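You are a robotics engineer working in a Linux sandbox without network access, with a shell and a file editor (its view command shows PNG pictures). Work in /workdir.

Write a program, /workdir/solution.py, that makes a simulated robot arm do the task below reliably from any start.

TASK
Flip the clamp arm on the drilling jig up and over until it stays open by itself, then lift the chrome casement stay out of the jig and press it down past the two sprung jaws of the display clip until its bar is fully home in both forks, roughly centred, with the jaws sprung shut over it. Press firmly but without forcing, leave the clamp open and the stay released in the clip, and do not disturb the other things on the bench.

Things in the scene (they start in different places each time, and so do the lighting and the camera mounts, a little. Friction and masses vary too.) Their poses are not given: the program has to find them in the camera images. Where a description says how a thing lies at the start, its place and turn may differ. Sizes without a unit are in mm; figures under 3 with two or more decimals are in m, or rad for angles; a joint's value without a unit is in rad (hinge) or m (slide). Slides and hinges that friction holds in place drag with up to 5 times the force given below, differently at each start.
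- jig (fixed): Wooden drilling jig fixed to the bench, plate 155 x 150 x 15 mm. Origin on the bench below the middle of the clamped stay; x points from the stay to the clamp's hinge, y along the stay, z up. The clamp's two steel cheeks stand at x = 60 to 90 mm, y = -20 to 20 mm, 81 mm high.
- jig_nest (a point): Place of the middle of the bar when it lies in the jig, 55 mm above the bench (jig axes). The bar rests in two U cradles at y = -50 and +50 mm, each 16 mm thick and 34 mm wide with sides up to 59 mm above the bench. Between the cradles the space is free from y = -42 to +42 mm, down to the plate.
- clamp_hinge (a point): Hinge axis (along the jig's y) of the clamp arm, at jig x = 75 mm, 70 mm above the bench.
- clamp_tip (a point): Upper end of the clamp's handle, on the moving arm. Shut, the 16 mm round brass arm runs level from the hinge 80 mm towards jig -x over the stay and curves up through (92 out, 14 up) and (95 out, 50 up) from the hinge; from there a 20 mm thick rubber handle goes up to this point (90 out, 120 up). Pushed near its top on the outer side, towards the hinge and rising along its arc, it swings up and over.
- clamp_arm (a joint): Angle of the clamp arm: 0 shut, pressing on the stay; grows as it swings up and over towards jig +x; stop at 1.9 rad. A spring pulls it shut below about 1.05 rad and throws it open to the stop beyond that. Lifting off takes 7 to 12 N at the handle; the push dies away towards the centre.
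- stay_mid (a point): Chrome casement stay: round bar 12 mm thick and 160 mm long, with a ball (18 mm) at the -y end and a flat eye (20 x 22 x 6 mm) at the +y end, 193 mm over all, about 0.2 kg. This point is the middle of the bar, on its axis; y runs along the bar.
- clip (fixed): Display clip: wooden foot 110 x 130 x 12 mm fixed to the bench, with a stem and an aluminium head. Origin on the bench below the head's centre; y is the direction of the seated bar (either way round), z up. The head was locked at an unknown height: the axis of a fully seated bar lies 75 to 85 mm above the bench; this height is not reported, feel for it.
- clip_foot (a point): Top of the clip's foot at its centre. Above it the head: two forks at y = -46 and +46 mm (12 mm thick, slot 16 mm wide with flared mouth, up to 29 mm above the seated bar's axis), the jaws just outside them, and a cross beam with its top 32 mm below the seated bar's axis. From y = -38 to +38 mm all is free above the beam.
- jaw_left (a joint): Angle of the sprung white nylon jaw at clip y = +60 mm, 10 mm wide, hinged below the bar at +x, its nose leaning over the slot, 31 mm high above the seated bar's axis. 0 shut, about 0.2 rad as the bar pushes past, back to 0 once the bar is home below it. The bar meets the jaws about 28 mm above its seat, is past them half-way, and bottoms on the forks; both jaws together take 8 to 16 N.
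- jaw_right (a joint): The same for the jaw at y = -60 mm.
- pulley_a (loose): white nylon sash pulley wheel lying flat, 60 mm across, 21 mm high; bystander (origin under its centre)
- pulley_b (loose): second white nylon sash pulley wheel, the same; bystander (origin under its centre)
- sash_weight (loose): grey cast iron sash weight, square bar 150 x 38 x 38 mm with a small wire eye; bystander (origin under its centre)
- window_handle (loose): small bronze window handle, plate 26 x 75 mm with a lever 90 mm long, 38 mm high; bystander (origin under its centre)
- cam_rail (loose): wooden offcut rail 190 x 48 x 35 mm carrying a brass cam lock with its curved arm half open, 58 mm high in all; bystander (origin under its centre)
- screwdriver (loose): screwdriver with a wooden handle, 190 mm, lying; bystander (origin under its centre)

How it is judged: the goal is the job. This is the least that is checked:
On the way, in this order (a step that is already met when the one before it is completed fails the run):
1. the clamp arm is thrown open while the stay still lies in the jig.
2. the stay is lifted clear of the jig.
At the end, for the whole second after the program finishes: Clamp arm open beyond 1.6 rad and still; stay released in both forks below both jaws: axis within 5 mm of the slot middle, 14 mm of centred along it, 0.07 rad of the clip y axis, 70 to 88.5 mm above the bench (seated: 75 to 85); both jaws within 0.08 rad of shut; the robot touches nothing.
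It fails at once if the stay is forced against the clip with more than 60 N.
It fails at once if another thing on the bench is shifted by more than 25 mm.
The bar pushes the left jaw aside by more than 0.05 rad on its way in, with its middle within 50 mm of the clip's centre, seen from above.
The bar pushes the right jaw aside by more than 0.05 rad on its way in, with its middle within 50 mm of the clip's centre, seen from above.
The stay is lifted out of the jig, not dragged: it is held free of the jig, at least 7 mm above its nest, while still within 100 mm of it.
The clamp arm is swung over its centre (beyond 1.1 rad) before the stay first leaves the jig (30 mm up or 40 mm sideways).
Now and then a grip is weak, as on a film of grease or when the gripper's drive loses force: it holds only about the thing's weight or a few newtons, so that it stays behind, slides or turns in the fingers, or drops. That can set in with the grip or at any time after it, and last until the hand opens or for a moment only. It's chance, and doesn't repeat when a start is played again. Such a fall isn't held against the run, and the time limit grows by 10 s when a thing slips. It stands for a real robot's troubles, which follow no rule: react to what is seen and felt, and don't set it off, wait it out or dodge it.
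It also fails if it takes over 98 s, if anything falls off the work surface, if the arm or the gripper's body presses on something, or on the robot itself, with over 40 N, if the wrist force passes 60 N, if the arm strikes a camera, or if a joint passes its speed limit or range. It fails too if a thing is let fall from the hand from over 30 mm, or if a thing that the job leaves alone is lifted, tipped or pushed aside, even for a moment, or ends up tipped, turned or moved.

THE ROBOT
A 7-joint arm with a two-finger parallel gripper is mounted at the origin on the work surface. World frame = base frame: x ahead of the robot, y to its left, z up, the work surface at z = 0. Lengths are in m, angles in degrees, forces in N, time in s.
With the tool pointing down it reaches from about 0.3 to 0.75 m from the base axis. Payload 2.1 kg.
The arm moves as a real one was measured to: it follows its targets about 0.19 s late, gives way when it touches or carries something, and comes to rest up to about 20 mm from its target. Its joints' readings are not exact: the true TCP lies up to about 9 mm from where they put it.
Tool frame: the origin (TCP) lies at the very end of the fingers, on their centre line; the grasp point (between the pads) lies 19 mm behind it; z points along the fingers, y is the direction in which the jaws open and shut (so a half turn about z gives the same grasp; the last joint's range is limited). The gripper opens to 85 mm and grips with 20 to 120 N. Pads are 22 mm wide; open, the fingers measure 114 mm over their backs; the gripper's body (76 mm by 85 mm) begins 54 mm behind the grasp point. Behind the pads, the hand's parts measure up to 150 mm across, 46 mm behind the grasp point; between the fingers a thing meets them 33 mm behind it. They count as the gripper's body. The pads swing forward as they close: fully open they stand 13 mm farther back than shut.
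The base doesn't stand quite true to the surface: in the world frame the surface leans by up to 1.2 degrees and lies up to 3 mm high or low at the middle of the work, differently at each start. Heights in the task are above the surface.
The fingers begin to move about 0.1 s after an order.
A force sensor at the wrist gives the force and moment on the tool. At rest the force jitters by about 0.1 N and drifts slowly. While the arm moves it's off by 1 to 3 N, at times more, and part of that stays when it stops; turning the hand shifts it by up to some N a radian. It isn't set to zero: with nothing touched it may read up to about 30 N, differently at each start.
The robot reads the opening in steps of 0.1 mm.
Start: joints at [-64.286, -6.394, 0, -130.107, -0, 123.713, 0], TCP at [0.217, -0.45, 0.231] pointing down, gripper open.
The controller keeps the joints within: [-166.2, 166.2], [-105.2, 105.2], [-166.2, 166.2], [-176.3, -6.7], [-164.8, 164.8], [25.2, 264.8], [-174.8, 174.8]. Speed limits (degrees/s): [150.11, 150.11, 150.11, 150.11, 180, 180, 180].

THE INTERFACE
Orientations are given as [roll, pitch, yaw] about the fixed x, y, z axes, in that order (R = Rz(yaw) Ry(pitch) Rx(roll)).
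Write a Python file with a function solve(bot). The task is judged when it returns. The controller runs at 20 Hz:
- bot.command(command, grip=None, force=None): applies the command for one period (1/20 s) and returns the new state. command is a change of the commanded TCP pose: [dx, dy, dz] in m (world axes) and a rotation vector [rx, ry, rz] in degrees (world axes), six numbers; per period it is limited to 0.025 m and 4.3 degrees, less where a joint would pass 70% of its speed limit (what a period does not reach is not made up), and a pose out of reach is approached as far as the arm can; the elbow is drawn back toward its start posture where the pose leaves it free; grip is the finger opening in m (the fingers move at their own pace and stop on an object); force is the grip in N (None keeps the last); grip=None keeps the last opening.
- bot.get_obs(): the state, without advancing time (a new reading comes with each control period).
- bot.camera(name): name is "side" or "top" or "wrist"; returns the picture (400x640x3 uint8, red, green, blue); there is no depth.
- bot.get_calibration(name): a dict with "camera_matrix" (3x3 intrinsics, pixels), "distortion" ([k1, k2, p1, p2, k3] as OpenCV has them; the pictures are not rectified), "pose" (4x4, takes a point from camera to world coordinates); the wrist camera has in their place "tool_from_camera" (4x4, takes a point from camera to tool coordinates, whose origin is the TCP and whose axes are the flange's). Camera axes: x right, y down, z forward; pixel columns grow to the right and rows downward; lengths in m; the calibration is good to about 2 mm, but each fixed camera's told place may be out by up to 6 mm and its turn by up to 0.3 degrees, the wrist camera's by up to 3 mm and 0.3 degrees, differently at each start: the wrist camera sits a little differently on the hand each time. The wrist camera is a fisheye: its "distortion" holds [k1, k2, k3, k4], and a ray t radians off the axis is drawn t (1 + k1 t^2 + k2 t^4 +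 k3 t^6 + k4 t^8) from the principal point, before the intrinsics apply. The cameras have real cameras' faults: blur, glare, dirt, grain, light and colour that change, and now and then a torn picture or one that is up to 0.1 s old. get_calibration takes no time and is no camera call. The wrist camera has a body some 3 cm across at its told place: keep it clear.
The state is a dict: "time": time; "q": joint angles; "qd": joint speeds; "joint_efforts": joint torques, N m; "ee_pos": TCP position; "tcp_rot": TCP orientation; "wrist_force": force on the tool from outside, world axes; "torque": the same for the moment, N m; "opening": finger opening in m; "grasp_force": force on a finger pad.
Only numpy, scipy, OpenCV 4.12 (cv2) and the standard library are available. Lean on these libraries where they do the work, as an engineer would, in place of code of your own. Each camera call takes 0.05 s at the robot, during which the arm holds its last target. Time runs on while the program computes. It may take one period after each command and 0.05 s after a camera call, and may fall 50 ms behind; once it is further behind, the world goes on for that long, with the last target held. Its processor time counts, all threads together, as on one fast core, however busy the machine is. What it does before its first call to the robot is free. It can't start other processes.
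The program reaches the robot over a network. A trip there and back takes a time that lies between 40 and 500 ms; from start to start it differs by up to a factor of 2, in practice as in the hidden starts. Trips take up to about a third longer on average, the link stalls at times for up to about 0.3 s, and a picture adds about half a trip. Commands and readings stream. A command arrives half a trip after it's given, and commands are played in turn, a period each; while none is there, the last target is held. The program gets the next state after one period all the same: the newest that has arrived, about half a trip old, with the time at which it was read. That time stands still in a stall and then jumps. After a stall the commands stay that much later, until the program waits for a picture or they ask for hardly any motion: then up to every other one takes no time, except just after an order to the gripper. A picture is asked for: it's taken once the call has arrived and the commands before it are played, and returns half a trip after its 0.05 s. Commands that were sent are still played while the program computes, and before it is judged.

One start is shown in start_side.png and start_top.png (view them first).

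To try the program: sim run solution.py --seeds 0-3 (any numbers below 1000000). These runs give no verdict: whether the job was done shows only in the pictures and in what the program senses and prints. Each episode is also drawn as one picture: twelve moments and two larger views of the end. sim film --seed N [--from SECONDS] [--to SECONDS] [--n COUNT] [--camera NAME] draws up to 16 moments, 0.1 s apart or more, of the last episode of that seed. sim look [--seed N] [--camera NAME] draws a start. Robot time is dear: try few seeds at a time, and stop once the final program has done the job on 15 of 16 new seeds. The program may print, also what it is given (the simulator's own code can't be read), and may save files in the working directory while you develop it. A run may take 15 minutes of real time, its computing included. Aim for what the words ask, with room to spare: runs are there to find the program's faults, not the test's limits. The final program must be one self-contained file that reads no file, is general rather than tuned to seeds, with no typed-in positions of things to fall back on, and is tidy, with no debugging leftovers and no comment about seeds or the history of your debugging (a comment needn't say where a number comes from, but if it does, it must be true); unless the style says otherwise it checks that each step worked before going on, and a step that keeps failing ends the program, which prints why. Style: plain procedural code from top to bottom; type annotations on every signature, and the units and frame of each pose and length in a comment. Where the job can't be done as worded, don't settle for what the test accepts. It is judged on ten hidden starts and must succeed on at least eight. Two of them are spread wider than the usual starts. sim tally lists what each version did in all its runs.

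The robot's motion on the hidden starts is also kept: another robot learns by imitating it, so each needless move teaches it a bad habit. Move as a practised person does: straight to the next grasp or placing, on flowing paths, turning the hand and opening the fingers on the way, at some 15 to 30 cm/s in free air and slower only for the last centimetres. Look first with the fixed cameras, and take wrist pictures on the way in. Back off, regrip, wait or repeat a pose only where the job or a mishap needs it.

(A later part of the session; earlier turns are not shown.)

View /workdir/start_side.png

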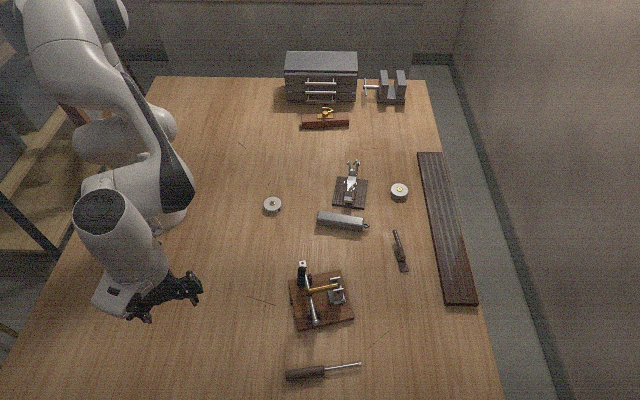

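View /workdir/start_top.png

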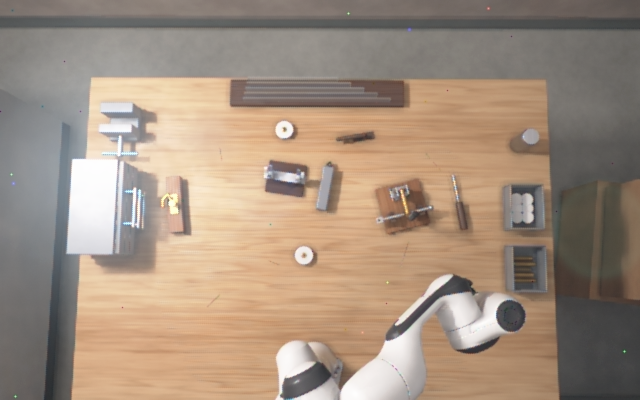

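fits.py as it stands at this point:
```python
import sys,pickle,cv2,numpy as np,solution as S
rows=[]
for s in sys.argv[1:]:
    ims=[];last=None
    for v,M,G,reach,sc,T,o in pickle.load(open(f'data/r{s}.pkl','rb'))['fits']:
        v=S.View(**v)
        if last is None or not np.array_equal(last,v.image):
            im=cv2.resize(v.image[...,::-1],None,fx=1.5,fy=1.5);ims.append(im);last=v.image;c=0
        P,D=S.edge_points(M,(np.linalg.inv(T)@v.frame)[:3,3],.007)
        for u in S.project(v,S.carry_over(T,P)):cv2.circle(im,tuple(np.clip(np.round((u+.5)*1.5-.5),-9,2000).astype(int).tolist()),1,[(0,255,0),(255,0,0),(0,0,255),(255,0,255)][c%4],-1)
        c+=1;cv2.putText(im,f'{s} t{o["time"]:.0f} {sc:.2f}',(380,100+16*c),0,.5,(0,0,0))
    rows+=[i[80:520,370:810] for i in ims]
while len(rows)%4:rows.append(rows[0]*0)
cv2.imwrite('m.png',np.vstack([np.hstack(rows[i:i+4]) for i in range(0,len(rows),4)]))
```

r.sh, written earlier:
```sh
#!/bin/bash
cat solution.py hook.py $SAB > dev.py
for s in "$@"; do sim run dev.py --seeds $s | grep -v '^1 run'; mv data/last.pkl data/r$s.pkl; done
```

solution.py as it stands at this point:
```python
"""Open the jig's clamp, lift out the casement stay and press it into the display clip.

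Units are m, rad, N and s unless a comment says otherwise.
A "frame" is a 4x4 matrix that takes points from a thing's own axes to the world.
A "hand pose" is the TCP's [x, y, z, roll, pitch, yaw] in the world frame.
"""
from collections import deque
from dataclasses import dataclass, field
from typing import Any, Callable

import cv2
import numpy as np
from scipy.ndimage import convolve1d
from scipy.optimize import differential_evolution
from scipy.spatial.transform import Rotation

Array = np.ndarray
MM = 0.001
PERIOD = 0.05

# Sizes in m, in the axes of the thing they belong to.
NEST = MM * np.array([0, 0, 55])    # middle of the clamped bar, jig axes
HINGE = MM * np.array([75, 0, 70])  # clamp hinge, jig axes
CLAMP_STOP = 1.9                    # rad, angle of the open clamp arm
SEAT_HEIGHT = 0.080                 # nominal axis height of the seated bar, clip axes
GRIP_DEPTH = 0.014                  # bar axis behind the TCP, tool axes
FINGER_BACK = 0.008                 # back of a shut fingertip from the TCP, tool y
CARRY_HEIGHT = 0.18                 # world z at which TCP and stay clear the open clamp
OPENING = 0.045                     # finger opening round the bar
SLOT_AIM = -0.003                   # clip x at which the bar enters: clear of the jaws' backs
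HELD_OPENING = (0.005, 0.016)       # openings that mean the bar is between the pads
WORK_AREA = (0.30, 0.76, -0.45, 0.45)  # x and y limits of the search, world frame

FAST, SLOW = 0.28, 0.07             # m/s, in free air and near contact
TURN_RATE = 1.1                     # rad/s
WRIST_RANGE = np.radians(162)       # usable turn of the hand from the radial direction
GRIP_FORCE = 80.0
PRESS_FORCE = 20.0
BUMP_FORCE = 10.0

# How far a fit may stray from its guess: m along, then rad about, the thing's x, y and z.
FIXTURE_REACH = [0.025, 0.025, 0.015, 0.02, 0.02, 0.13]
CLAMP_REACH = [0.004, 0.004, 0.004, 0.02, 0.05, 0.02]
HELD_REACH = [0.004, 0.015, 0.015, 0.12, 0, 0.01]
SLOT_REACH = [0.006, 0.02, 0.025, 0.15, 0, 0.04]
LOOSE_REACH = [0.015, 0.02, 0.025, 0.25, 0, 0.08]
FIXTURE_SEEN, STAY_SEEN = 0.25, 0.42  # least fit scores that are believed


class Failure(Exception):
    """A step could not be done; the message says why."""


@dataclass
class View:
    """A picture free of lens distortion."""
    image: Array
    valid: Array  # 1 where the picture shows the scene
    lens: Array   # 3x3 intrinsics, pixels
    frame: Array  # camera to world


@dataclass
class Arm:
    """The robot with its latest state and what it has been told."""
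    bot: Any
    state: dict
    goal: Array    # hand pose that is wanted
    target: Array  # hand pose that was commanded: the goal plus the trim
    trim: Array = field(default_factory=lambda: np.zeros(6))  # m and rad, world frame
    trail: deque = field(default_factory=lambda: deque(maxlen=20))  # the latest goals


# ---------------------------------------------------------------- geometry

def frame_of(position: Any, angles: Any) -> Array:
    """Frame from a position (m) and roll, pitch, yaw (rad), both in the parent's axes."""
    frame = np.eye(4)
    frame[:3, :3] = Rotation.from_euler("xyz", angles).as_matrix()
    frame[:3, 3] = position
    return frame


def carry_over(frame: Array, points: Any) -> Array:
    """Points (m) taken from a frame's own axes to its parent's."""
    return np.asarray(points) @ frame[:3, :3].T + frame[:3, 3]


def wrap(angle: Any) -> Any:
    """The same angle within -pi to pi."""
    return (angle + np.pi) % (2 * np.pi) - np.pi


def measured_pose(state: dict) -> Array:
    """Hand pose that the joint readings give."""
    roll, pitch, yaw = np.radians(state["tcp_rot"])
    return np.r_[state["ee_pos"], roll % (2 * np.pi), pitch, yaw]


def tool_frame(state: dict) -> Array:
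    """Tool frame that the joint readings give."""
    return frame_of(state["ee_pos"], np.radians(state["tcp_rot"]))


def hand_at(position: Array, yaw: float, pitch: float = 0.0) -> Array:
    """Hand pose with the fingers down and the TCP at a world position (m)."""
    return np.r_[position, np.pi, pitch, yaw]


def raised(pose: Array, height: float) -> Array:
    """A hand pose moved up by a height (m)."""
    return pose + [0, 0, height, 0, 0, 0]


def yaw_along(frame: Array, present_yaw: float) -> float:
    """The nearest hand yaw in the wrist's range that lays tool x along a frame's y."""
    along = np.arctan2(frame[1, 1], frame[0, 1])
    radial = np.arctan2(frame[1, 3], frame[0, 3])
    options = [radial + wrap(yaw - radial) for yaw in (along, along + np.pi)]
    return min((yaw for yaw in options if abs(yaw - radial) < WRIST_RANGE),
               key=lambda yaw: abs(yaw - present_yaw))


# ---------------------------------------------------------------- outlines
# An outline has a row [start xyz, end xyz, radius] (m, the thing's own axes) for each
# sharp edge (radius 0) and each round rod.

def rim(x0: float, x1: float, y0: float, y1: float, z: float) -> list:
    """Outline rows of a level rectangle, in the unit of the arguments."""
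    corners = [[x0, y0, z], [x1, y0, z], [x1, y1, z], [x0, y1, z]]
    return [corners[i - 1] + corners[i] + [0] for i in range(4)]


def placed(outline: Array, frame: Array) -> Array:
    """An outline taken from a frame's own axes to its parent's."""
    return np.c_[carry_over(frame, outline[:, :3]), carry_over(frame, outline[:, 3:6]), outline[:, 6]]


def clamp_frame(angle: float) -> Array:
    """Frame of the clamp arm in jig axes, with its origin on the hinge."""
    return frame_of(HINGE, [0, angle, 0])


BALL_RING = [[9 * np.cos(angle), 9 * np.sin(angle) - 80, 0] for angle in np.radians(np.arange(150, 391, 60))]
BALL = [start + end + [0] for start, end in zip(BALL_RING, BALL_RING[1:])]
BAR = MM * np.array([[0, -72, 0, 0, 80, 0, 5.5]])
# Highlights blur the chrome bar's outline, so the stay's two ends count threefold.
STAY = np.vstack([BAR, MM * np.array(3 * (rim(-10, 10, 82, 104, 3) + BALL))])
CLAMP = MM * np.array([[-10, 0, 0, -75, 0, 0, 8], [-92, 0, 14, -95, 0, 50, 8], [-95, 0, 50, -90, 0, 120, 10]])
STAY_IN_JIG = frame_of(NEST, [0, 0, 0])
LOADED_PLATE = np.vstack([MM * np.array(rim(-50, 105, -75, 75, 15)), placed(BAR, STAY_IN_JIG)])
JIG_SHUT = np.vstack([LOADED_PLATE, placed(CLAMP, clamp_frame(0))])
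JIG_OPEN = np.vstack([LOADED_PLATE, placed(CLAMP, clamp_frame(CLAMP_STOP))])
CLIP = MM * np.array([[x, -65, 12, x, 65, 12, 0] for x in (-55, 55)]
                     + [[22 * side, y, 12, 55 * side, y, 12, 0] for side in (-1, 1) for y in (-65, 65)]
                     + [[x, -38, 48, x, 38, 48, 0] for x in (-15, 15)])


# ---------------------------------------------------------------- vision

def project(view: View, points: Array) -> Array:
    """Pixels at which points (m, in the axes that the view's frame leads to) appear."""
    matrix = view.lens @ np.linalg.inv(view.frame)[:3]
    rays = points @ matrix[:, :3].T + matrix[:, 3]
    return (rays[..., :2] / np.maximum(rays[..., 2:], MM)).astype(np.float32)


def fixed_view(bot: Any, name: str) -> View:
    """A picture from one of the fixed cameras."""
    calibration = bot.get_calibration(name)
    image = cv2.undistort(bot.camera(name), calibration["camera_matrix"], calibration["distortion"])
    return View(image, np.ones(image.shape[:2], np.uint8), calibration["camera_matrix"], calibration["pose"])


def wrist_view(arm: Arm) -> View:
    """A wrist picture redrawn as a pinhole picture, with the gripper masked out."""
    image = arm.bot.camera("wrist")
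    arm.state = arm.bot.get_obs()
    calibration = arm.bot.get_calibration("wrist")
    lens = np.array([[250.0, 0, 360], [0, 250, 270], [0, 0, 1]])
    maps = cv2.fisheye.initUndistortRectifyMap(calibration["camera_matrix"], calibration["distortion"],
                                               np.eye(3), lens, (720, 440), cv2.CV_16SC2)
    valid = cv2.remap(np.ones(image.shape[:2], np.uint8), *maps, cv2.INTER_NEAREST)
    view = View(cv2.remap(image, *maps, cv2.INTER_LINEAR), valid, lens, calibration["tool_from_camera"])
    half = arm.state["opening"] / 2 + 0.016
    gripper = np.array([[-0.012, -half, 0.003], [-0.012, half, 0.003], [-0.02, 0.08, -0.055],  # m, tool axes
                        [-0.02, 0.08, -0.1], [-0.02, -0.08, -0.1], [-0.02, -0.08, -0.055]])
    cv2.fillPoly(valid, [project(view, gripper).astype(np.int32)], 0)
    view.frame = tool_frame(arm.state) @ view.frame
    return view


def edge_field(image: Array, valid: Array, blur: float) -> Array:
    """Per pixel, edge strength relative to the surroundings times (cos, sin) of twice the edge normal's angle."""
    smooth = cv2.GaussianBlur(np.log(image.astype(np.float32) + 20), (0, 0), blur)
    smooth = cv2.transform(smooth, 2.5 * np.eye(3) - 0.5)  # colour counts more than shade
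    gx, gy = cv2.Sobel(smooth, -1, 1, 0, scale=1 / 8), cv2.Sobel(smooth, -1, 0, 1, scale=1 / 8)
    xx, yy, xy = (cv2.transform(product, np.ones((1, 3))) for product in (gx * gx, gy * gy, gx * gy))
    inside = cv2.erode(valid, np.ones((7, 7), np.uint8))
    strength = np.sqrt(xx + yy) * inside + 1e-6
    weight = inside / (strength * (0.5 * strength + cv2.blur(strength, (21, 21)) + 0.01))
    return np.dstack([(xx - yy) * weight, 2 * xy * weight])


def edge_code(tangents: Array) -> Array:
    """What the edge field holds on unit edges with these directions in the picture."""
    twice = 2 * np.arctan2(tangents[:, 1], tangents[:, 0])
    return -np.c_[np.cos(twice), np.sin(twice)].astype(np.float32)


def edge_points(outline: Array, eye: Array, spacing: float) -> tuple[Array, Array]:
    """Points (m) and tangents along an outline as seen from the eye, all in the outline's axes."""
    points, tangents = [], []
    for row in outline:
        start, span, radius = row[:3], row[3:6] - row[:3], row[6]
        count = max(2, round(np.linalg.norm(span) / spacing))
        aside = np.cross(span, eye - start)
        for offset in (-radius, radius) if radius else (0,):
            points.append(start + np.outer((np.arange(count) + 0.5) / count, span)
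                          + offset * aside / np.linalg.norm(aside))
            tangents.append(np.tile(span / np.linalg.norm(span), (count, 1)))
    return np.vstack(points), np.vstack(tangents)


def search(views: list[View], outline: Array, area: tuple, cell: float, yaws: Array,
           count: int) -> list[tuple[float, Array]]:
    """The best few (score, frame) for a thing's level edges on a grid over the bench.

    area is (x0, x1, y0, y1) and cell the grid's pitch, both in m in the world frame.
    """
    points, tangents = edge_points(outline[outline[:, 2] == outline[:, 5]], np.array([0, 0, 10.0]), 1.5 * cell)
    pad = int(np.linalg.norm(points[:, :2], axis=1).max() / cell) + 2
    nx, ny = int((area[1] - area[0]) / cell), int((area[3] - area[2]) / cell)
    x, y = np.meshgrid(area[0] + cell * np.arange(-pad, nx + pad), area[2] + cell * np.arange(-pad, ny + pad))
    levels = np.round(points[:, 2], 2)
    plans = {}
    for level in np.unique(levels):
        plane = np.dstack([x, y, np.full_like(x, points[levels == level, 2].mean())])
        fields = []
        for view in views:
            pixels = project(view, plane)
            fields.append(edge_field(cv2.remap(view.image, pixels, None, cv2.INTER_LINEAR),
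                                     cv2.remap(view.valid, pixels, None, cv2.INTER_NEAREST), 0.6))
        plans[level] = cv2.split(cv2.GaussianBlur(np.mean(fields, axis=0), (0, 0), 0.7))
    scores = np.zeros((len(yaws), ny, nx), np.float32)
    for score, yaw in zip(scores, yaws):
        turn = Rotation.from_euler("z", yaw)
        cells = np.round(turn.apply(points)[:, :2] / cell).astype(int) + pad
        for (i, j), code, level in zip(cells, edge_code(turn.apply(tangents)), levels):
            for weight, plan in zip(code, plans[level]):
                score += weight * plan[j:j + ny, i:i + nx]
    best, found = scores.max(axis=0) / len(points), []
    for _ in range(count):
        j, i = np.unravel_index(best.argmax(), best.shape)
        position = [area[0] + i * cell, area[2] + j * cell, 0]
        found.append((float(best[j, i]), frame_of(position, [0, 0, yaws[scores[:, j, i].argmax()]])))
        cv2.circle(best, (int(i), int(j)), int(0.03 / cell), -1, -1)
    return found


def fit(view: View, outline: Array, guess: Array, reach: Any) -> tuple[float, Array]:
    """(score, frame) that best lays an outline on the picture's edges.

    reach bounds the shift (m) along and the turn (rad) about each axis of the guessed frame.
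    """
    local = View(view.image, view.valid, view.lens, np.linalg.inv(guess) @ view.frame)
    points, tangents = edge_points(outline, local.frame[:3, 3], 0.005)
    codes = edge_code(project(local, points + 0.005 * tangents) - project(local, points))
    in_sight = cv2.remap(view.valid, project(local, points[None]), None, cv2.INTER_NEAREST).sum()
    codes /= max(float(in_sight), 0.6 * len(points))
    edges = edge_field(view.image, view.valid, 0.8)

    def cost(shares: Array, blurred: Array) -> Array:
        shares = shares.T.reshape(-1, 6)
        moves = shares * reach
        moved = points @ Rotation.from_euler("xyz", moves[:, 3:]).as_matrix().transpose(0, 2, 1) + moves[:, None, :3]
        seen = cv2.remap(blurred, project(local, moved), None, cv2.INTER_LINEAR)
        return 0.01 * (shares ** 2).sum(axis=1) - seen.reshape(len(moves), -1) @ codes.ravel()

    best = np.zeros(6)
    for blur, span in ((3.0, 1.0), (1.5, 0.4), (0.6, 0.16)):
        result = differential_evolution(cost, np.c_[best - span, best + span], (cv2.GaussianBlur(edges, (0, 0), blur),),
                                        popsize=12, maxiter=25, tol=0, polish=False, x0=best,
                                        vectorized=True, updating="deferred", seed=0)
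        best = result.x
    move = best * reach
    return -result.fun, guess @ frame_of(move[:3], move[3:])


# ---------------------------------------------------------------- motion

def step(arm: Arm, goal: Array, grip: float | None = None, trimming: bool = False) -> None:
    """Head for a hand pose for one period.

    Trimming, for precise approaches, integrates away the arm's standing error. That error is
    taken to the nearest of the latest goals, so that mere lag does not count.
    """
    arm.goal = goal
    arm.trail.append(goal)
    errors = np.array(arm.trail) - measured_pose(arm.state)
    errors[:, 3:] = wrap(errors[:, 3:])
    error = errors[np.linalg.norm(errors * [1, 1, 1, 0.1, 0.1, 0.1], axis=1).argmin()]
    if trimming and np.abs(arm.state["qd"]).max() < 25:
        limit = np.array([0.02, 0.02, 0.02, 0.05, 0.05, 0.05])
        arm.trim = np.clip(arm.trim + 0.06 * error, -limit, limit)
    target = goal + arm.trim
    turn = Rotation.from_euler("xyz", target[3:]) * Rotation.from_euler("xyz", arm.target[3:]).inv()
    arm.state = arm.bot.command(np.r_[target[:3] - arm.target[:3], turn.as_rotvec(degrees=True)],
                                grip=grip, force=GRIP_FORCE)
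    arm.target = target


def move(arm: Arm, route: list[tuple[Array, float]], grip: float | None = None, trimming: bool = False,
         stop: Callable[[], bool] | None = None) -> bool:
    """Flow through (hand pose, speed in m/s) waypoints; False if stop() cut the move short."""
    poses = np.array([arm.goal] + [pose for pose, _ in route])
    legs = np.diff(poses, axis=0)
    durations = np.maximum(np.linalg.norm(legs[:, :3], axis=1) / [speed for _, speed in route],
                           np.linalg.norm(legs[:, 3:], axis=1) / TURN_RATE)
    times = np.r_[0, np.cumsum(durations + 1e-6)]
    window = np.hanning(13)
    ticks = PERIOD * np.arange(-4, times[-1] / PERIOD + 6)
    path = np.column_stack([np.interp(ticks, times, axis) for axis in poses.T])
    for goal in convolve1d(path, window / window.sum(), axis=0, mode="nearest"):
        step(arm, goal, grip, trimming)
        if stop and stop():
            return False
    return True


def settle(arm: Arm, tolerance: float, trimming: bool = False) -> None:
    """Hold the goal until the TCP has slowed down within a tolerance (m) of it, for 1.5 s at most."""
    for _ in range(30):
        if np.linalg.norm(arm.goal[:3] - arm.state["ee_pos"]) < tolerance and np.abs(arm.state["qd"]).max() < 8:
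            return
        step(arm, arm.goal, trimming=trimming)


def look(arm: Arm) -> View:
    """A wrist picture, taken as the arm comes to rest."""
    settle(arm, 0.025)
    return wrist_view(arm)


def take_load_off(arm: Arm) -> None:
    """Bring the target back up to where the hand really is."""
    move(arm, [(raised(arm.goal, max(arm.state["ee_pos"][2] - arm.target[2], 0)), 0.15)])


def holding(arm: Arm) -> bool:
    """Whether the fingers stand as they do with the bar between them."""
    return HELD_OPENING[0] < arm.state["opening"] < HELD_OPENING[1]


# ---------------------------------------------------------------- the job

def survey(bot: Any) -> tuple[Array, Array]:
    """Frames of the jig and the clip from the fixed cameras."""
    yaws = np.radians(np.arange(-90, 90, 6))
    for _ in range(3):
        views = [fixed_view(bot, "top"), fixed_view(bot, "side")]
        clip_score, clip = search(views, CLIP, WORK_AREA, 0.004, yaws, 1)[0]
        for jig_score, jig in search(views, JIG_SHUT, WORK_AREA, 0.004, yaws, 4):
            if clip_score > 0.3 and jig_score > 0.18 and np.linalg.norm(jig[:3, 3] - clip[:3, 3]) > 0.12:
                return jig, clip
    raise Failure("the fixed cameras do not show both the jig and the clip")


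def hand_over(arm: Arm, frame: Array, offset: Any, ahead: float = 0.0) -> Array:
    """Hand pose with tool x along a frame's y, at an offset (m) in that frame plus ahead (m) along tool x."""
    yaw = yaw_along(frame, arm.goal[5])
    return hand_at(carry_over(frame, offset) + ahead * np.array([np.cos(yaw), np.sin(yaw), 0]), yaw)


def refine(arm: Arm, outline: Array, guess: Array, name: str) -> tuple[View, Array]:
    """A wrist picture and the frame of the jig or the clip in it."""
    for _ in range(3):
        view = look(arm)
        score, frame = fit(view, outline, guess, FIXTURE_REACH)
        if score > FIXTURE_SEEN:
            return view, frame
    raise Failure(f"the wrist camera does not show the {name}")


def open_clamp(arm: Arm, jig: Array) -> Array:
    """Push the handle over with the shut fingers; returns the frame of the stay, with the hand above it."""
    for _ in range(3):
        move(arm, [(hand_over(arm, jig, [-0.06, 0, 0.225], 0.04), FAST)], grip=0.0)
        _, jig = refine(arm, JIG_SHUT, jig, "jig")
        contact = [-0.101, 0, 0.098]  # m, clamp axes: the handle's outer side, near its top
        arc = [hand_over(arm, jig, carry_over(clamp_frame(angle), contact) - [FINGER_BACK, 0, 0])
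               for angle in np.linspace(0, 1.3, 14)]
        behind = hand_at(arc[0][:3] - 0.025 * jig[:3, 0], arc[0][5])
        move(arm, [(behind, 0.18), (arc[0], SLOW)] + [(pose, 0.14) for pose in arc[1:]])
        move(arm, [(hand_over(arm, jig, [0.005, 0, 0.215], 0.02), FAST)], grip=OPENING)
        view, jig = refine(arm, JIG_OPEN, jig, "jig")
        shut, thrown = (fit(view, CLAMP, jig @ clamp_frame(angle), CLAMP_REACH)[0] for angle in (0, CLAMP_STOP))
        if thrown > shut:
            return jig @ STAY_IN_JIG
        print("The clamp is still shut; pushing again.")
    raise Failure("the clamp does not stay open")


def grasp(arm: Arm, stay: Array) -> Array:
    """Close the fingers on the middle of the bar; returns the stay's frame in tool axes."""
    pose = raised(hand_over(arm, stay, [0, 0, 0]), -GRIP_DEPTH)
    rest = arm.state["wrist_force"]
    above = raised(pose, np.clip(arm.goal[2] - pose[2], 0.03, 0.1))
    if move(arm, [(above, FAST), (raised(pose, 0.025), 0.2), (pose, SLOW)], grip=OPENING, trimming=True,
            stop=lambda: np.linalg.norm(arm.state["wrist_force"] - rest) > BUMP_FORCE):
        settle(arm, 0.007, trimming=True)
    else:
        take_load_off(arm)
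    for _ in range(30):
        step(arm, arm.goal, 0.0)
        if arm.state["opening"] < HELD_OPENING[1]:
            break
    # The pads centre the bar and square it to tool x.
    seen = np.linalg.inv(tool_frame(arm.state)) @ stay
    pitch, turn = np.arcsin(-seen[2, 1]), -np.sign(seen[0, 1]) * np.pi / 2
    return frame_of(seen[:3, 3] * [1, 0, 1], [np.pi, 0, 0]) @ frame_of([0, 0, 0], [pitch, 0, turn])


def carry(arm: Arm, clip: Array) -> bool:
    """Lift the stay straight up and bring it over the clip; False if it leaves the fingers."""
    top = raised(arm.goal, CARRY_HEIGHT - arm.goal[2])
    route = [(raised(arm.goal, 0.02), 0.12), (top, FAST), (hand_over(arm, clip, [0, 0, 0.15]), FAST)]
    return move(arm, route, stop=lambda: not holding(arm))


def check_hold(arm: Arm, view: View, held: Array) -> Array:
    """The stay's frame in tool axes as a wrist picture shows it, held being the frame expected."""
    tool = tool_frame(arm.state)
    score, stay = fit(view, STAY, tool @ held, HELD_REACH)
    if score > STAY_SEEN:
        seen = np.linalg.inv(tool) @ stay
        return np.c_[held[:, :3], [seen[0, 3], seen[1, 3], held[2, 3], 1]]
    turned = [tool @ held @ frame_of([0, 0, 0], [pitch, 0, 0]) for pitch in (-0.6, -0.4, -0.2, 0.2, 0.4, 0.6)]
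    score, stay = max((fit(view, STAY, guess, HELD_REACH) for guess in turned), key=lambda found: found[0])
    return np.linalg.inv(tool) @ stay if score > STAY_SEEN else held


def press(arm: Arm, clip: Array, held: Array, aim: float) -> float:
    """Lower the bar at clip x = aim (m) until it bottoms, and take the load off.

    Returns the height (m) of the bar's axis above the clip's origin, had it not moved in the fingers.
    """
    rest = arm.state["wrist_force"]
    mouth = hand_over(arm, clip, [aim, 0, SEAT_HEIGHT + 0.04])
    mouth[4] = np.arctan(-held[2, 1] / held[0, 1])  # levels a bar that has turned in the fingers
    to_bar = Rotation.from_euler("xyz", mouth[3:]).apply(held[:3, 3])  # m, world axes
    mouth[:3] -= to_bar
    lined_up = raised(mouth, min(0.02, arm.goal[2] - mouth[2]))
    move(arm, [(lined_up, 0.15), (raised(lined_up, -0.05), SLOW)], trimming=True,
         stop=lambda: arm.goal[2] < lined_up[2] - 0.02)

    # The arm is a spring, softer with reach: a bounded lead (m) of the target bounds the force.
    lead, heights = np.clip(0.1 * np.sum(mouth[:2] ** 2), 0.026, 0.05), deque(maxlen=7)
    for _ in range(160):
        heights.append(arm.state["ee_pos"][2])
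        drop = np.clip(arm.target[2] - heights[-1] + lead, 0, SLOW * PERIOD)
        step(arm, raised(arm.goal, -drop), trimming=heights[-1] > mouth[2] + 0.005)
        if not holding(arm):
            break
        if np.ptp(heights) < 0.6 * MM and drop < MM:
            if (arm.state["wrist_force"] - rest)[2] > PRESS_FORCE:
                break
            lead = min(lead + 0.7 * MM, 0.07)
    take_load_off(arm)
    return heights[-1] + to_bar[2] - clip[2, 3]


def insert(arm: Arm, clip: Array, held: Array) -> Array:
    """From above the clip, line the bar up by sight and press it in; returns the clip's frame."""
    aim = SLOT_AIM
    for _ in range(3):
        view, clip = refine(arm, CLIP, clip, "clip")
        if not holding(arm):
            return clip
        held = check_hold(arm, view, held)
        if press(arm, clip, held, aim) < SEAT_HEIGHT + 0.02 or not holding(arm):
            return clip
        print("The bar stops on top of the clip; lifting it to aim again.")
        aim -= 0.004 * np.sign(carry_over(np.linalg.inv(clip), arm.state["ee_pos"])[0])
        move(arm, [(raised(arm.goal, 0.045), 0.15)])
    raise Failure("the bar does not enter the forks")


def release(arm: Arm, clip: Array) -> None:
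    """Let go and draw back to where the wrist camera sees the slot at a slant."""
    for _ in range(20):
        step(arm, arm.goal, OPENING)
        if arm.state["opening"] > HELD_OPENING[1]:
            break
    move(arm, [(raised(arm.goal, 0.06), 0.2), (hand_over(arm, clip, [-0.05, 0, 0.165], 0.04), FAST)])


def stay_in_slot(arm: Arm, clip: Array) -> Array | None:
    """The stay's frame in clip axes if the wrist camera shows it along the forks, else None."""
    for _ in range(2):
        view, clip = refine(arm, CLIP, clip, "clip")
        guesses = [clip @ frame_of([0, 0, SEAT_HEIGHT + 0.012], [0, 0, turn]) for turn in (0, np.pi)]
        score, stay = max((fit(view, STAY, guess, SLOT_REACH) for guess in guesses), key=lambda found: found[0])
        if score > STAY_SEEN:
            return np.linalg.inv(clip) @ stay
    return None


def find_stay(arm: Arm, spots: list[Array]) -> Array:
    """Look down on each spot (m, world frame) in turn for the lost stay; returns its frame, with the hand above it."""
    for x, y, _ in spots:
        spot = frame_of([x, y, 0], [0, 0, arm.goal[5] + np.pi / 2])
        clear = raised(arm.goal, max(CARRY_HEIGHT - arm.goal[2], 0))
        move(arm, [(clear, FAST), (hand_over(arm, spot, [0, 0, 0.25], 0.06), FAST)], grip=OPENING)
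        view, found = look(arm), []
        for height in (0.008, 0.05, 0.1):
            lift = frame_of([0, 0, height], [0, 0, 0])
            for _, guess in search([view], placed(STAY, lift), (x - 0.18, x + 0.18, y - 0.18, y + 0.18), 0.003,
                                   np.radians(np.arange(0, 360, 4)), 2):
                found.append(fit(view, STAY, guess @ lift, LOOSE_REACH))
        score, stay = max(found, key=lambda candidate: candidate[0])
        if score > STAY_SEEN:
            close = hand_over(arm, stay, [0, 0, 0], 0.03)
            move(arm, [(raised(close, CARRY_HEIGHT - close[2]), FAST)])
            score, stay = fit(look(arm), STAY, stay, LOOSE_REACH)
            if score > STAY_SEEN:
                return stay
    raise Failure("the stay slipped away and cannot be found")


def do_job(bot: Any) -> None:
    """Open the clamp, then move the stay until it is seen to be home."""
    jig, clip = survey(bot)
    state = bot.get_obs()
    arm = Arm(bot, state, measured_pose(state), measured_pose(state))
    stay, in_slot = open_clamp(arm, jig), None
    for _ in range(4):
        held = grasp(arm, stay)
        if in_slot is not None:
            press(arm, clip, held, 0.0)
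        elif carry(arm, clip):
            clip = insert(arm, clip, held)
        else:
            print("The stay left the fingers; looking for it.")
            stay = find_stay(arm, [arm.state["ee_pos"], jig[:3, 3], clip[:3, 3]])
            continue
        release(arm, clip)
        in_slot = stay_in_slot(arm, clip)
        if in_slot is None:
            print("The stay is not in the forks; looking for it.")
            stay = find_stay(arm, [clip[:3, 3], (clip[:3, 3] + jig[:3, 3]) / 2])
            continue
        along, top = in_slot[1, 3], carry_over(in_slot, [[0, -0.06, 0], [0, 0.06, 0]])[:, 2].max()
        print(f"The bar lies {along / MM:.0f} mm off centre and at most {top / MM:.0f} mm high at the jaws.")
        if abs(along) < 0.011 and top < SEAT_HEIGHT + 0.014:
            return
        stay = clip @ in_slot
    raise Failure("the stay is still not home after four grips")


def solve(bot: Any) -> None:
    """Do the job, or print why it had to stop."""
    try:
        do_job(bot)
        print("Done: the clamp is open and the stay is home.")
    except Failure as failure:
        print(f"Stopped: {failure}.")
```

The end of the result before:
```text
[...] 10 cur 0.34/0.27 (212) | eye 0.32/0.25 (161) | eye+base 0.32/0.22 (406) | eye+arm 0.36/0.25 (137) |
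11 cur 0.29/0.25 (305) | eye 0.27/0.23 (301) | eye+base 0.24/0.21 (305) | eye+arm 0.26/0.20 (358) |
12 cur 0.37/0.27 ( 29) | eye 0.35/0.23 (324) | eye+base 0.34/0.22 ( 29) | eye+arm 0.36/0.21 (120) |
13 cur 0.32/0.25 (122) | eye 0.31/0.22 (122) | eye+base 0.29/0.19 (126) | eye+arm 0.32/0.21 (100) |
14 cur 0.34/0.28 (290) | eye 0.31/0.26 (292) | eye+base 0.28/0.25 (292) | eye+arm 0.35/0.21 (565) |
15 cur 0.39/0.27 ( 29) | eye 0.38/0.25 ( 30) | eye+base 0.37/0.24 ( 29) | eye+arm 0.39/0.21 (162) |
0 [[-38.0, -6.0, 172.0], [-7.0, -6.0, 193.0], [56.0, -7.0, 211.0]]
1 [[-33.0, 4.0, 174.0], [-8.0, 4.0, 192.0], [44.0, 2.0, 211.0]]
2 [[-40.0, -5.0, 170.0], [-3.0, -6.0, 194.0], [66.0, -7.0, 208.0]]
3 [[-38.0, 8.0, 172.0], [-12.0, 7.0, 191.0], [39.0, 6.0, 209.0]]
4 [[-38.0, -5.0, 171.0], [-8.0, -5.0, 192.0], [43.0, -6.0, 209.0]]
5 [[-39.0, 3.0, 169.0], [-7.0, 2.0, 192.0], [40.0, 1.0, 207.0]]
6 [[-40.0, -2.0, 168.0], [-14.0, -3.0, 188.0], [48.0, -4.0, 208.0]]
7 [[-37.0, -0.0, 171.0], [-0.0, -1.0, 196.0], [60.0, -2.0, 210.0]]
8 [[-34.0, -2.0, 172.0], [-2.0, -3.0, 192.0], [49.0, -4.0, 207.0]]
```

```bash
cd /workdir; python3 - <<'E'
s=open('solution.py').read()
s=s.replace("STAY = np.vstack([BAR, MM * np.array(3 * (rim(-10, 10, 82, 104, 3) + BALL))])","STAY = np.vstack([BAR] + 3 * [EYE, BALL])")
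s=s.replace("BALL = [start + end + [0] for start, end in zip(BALL_RING, BALL_RING[1:])]","BALL = MM * np.array([start + end + [0] for start, end in zip(BALL_RING, BALL_RING[1:])])\nEYE = MM * np.array(rim(-10, 10, 82, 104, 3))")
s=s.replace("CLIP = MM","""# From afar the brass arm is what tells the jig from other plates, so it counts threefold.
JIG_FROM_AFAR = np.vstack([JIG_SHUT, placed(EYE, STAY_IN_JIG)] + 2 * [placed(CLAMP[:1], clamp_frame(0))])
CLIP = MM""")
s=s.replace("search(views, JIG_SHUT","search(views, JIG_FROM_AFAR")
s=s.replace("for pose in arc[1:]])","for pose in arc[1:]], trimming=True)").replace("maxlen=20","maxlen=28")
open('solution.py','w').write(s)
E
cat > sab_drop.py <<'E'
_S=dict(held=None,n=0)
def sabotage(o,grip,force):
    if _S['held'] is None and 0.006<o['opening']<0.013 and o['grasp_force']>50:_S['held']=o['ee_pos'].copy()
    if _S['held'] is not None and _S['n']<6 and (_S['n'] or np.linalg.norm((o['ee_pos']-_S['held'])[:2])>0.012):
        _S['n']+=1;return (0.016 if _S['n']<6 else 0.0),force
    return grip,force
E
cat > sab_press.py <<'E'
_S=dict(n=0,on=False);_press=press
def press(*a):
    _S['n']+=1;_S['on']=_S['n']==1
    r=_press(*a);_S['on']=False;print('press height',r);return r
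def sabotage(o,grip,force):
    if _S['on'] and o['ee_pos'][2]<0.112:return 0.0135,force
    return grip,force
E
SAB=sab_press.py ./r.sh 9 | grep -v CLAMP; SAB=sab_drop.py ./r.sh 10 11| grep -v CLAMP;  python3 fits.py 9 10 11
```

View /workdir/m.png

```text
seed 9: ran (23.07 s, 1.13 s of it while the program computed)
  peaks (forces smoothed over 0.04 s; joint_speed as a share of its limit): {'wrist_N': 26.02, 'joint_speed': 0.27}
  printed:
    t=4.2 fit ['JIG_SHUT'] 0.44 [458.2 -79.5  -0.8  -0.8   0.   12. ] moved [ 5.  -6.7 -0.8 -0.8  0.   0. ]
    t=8.9 fit ['JIG_OPEN'] 0.54 [457.1 -81.8  -1.3  -0.8  -0.   11.7] moved [-1.6 -2.  -0.5 -0.1 -0.  -0.3]
    t=14.7 fit ['CLIP'] 0.81 [527.7 112.2   5.9  -0.    1.   17.9] moved [ 3.  -2.8  5.9 -0.   1.  -0.1]
    t=14.7 fit ['STAY'] 0.78 [520.8 114.2 154.   -0.5   0.   18.6] moved [ 1.1  1.4 -2.  -0.   0.  -0.2]
    press height 0.049156161404231256
    t=21.4 fit ['CLIP'] 0.81 [527.2 110.7   2.4   0.1   0.9  16.6] moved [-0.9 -1.3 -3.5  0.2 -0.1 -1.3]
    t=21.5 fit ['STAY'] 0.86 [529.9 116.8  66.3   3.1   0.9  17.5] moved [  3.3   5.2 -28.1   2.9  -0.    0.8]
    t=21.6 fit ['STAY'] 0.7 [ 522.   132.3   80.2    2.9   -0.9 -162.7] moved [  0.1 -22.4 -14.3   3.1   0.    0.7]
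    The bar lies 5 mm off centre and at most 67 mm high at the jaws.
    Done: the clamp is open and the stay is home.
seed 9 drawn, picture: /workdir/pics/film_29_9.png
seed 10: ran (33.66 s, 3.08 s of it while the program computed)
  peaks (forces smoothed over 0.04 s; joint_speed as a share of its limit): {'wrist_N': 22.29, 'joint_speed': 0.53}
  printed:
    t=5.9 fit ['JIG_SHUT'] 0.54 [569.1 161.7  -1.4  -0.3   0.2 -13.6] moved [  3.6 -11.8  -1.4  -0.3   0.2  -1.6]
    t=10.6 fit ['JIG_OPEN'] 0.67 [569.9 159.5  -4.5  -0.3  -0.2 -13.7] moved [ 1.3 -1.9 -3.1 -0.1 -0.4 -0.1]
    The stay left the fingers; looking for it.
    t=17.6 fit ['STAY'] 0.59 [530.6 -53.   10.   -9.7   0.   -3.3] moved [ 0.5  3.9  2.  -9.7  0.   0.7]
    t=17.7 fit ['STAY'] 0.36 [ 376.4 -108.9    0.8   17.7    0.  -172.7] moved [ 6.6  0.3 -7.2 17.7  0.  -0.7]
    t=18.0 fit ['STAY'] 0.52 [529.9 -42.3  52.9   0.5   0.   -1.6] moved [ 0.  -0.6  2.9  0.5  0.  -1.6]
    t=18.2 fit ['STAY'] 0.63 [530.  -60.5  17.1   9.6   0.   -2.4] moved [  0.1  23.3 -32.9   9.6   0.   -2.4]
    t=18.4 fit ['STAY'] 0.41 [533.9 -32.8 117.9  16.1   0.   -5.8] moved [  3.1 -14.8  17.9  16.1   0.    2.2]
    t=18.6 fit ['STAY'] 0.68 [530.5 -50.2  74.1   0.4   0.  177. ] moved [ -0.3  -3.6 -25.9   0.4   0.    1. ]
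    t=20.2 fit ['STAY'] 0.74 [530.3 -42.3  43.  -18.5  -0.  177.6] moved [  0.6  -8.  -31.1 -18.8   0.    0.6]
    t=25.0 fit ['CLIP'] 0.8 [ 503.7 -217.3   -4.9    0.1    0.3   14.1] moved [ -3.4 -14.9  -4.9   0.1   0.3   2.1]
    t=25.2 fit ['STAY'] 0.34 [ 496.4 -197.8  143.2  -12.4   -0.3 -168.9] moved [  1.4   0.5 -16.5   5.4   0.    0.3]
    t=25.3 fit ['STAY'] 0.18 [ 493.1 -186.   145.8  -55.2   -0.5 -169.3] moved [  2.4   0.2 -21.5  -3.1   0.   -0.1]
    t=25.4 fit ['STAY'] 0.32 [ 493.8 -192.9  144.2  -48.8   -0.4 -169.2] moved [  3.    2.2 -17.7  -8.    0.    0.1]
    t=25.5 fit ['STAY'] 0.35 [ 492.2 -176.6  147.2  -21.    -0.4 -169.1] moved [  1.6 -17.1 -23.2   8.3   0.    0.1]
    t=25.6 fit ['STAY'] 0.37 [ 496.4 -199.7  152.6   -5.1   -0.4 -169. ] moved [ 1.7 -2.  -6.7  1.3  0.   0.2]
    t=25.7 fit ['STAY'] 0.32 [ 497.6 -195.9  150.9    5.2   -0.4 -169.4] moved [-0.1 -7.  -7.5  0.1  0.  -0.2]
    t=25.7 fit ['STAY'] 0.33 [ 499.4 -191.9  140.7   10.5   -0.3 -169.8] moved [ -2.8 -14.7 -14.8  -6.1   0.   -0.6]
    t=32.0 fit ['CLIP'] 0.86 [ 499.8 -217.9   -1.9    0.3    1.    14. ] moved [-3.9  0.3  3.   0.2  0.7 -0. ]
    t=32.2 fit ['STAY'] 0.39 [ 503.4 -216.1   67.2   -0.5    1.    13.5] moved [  2.7   1.2 -22.8  -0.8   0.   -0.5]
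    t=32.2 fit ['STAY'] 0.56 [ 504.7 -219.2   63.6    1.7   -1.  -166.2] moved [ -3.2   2.1 -26.4   2.    0.   -0.2]
    The bar lies -2 mm off centre and at most 68 mm high at the jaws.
    Done: the clamp is open and the stay is home.
seed 10 drawn, picture: /workdir/pics/film_30_10.png
seed 11: ran (36.73 s, 2.1 s of it while the program computed)
  peaks (forces smoothed over 0.04 s; joint_speed as a share of its limit): {'wrist_N': 26.34, 'joint_speed': 0.51}
  printed:
    t=6.5 fit ['JIG_SHUT'] 0.57 [606.5 245.2   0.4  -0.9  -0.7 -18.3] moved [12.7 -5.1  0.4 -0.9 -0.7 -0.3]
    t=11.4 fit ['JIG_OPEN'] 0.72 [608.4 243.7  -8.4  -0.6  -1.6 -18.7] moved [ 2.1 -0.7 -8.9  0.3 -0.9 -0.4]
    The stay left the fingers; looking for it.
    t=18.5 fit ['STAY'] 0.68 [570.8 106.3  15.4   9.    0.  -18.7] moved [-1.1 -2.8  7.4  9.   0.   1.3]
    t=18.7 fit ['STAY'] 0.39 [543.2 232.6   9.4  -1.7   0.  -17. ] moved [-0.3 13.6  1.4 -1.7  0.  -1. ]
    t=19.0 fit ['STAY'] 0.73 [568.  102.2  40.3   8.7   0.  -18.4] moved [ 1.2  0.1 -9.7  8.7  0.   1.6]
    t=19.1 fit ['STAY'] 0.5 [573.5 117.1  21.9  -1.6   0.  161.4] moved [ -1.3  19.1 -28.1  -1.6   0.    1.4]
    t=19.4 fit ['STAY'] 0.73 [566.1 101.4  61.8  -4.    0.  -19.4] moved [  3.3   6.4 -38.2  -4.    0.    0.6]
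    t=19.5 fit ['STAY'] 0.46 [569.4 135.4 135.4   8.8   0.  -15. ] moved [ -2.8 -13.4  35.4   8.8   0.    1. ]
    t=21.3 fit ['STAY'] 0.91 [567.8 106.2  31.   17.8  -0.  -18.2] moved [-1.5  2.3 -9.8  9.1  0.   0.2]
    t=27.6 fit ['CLIP'] 0.86 [ 385.3 -268.8   -8.     0.2   -0.2  -14.7] moved [ 2.7 -6.3 -8.   0.2 -0.2 -2.7]
    t=27.8 fit ['STAY'] 0.83 [ 387.1 -252.2  158.7   19.7    0.8  -13.6] moved [ 0.5  2.2 -5.3  1.1  0.   0.2]
    t=35.1 fit ['CLIP'] 0.86 [ 384.8 -267.5   -5.9    0.6    0.2  -14.4] moved [-0.8  1.1  2.1  0.3  0.4  0.3]
    t=35.2 fit ['STAY'] 0.65 [ 388.3 -268.5   64.6    1.2    0.2  -14. ] moved [  3.4   0.5 -21.5   0.6   0.    0.4]
    t=35.3 fit ['STAY'] 0.55 [ 396.4 -250.4   58.6    2.4   -0.2  167.5] moved [ -6.7 -20.1 -27.7   3.    0.    1.9]
    The bar lies 1 mm off centre and at most 71 mm high at the jaws.
    Done: the clamp is open and the stay is home.
seed 11 drawn, picture: /workdir/pics/film_31_11.png
```

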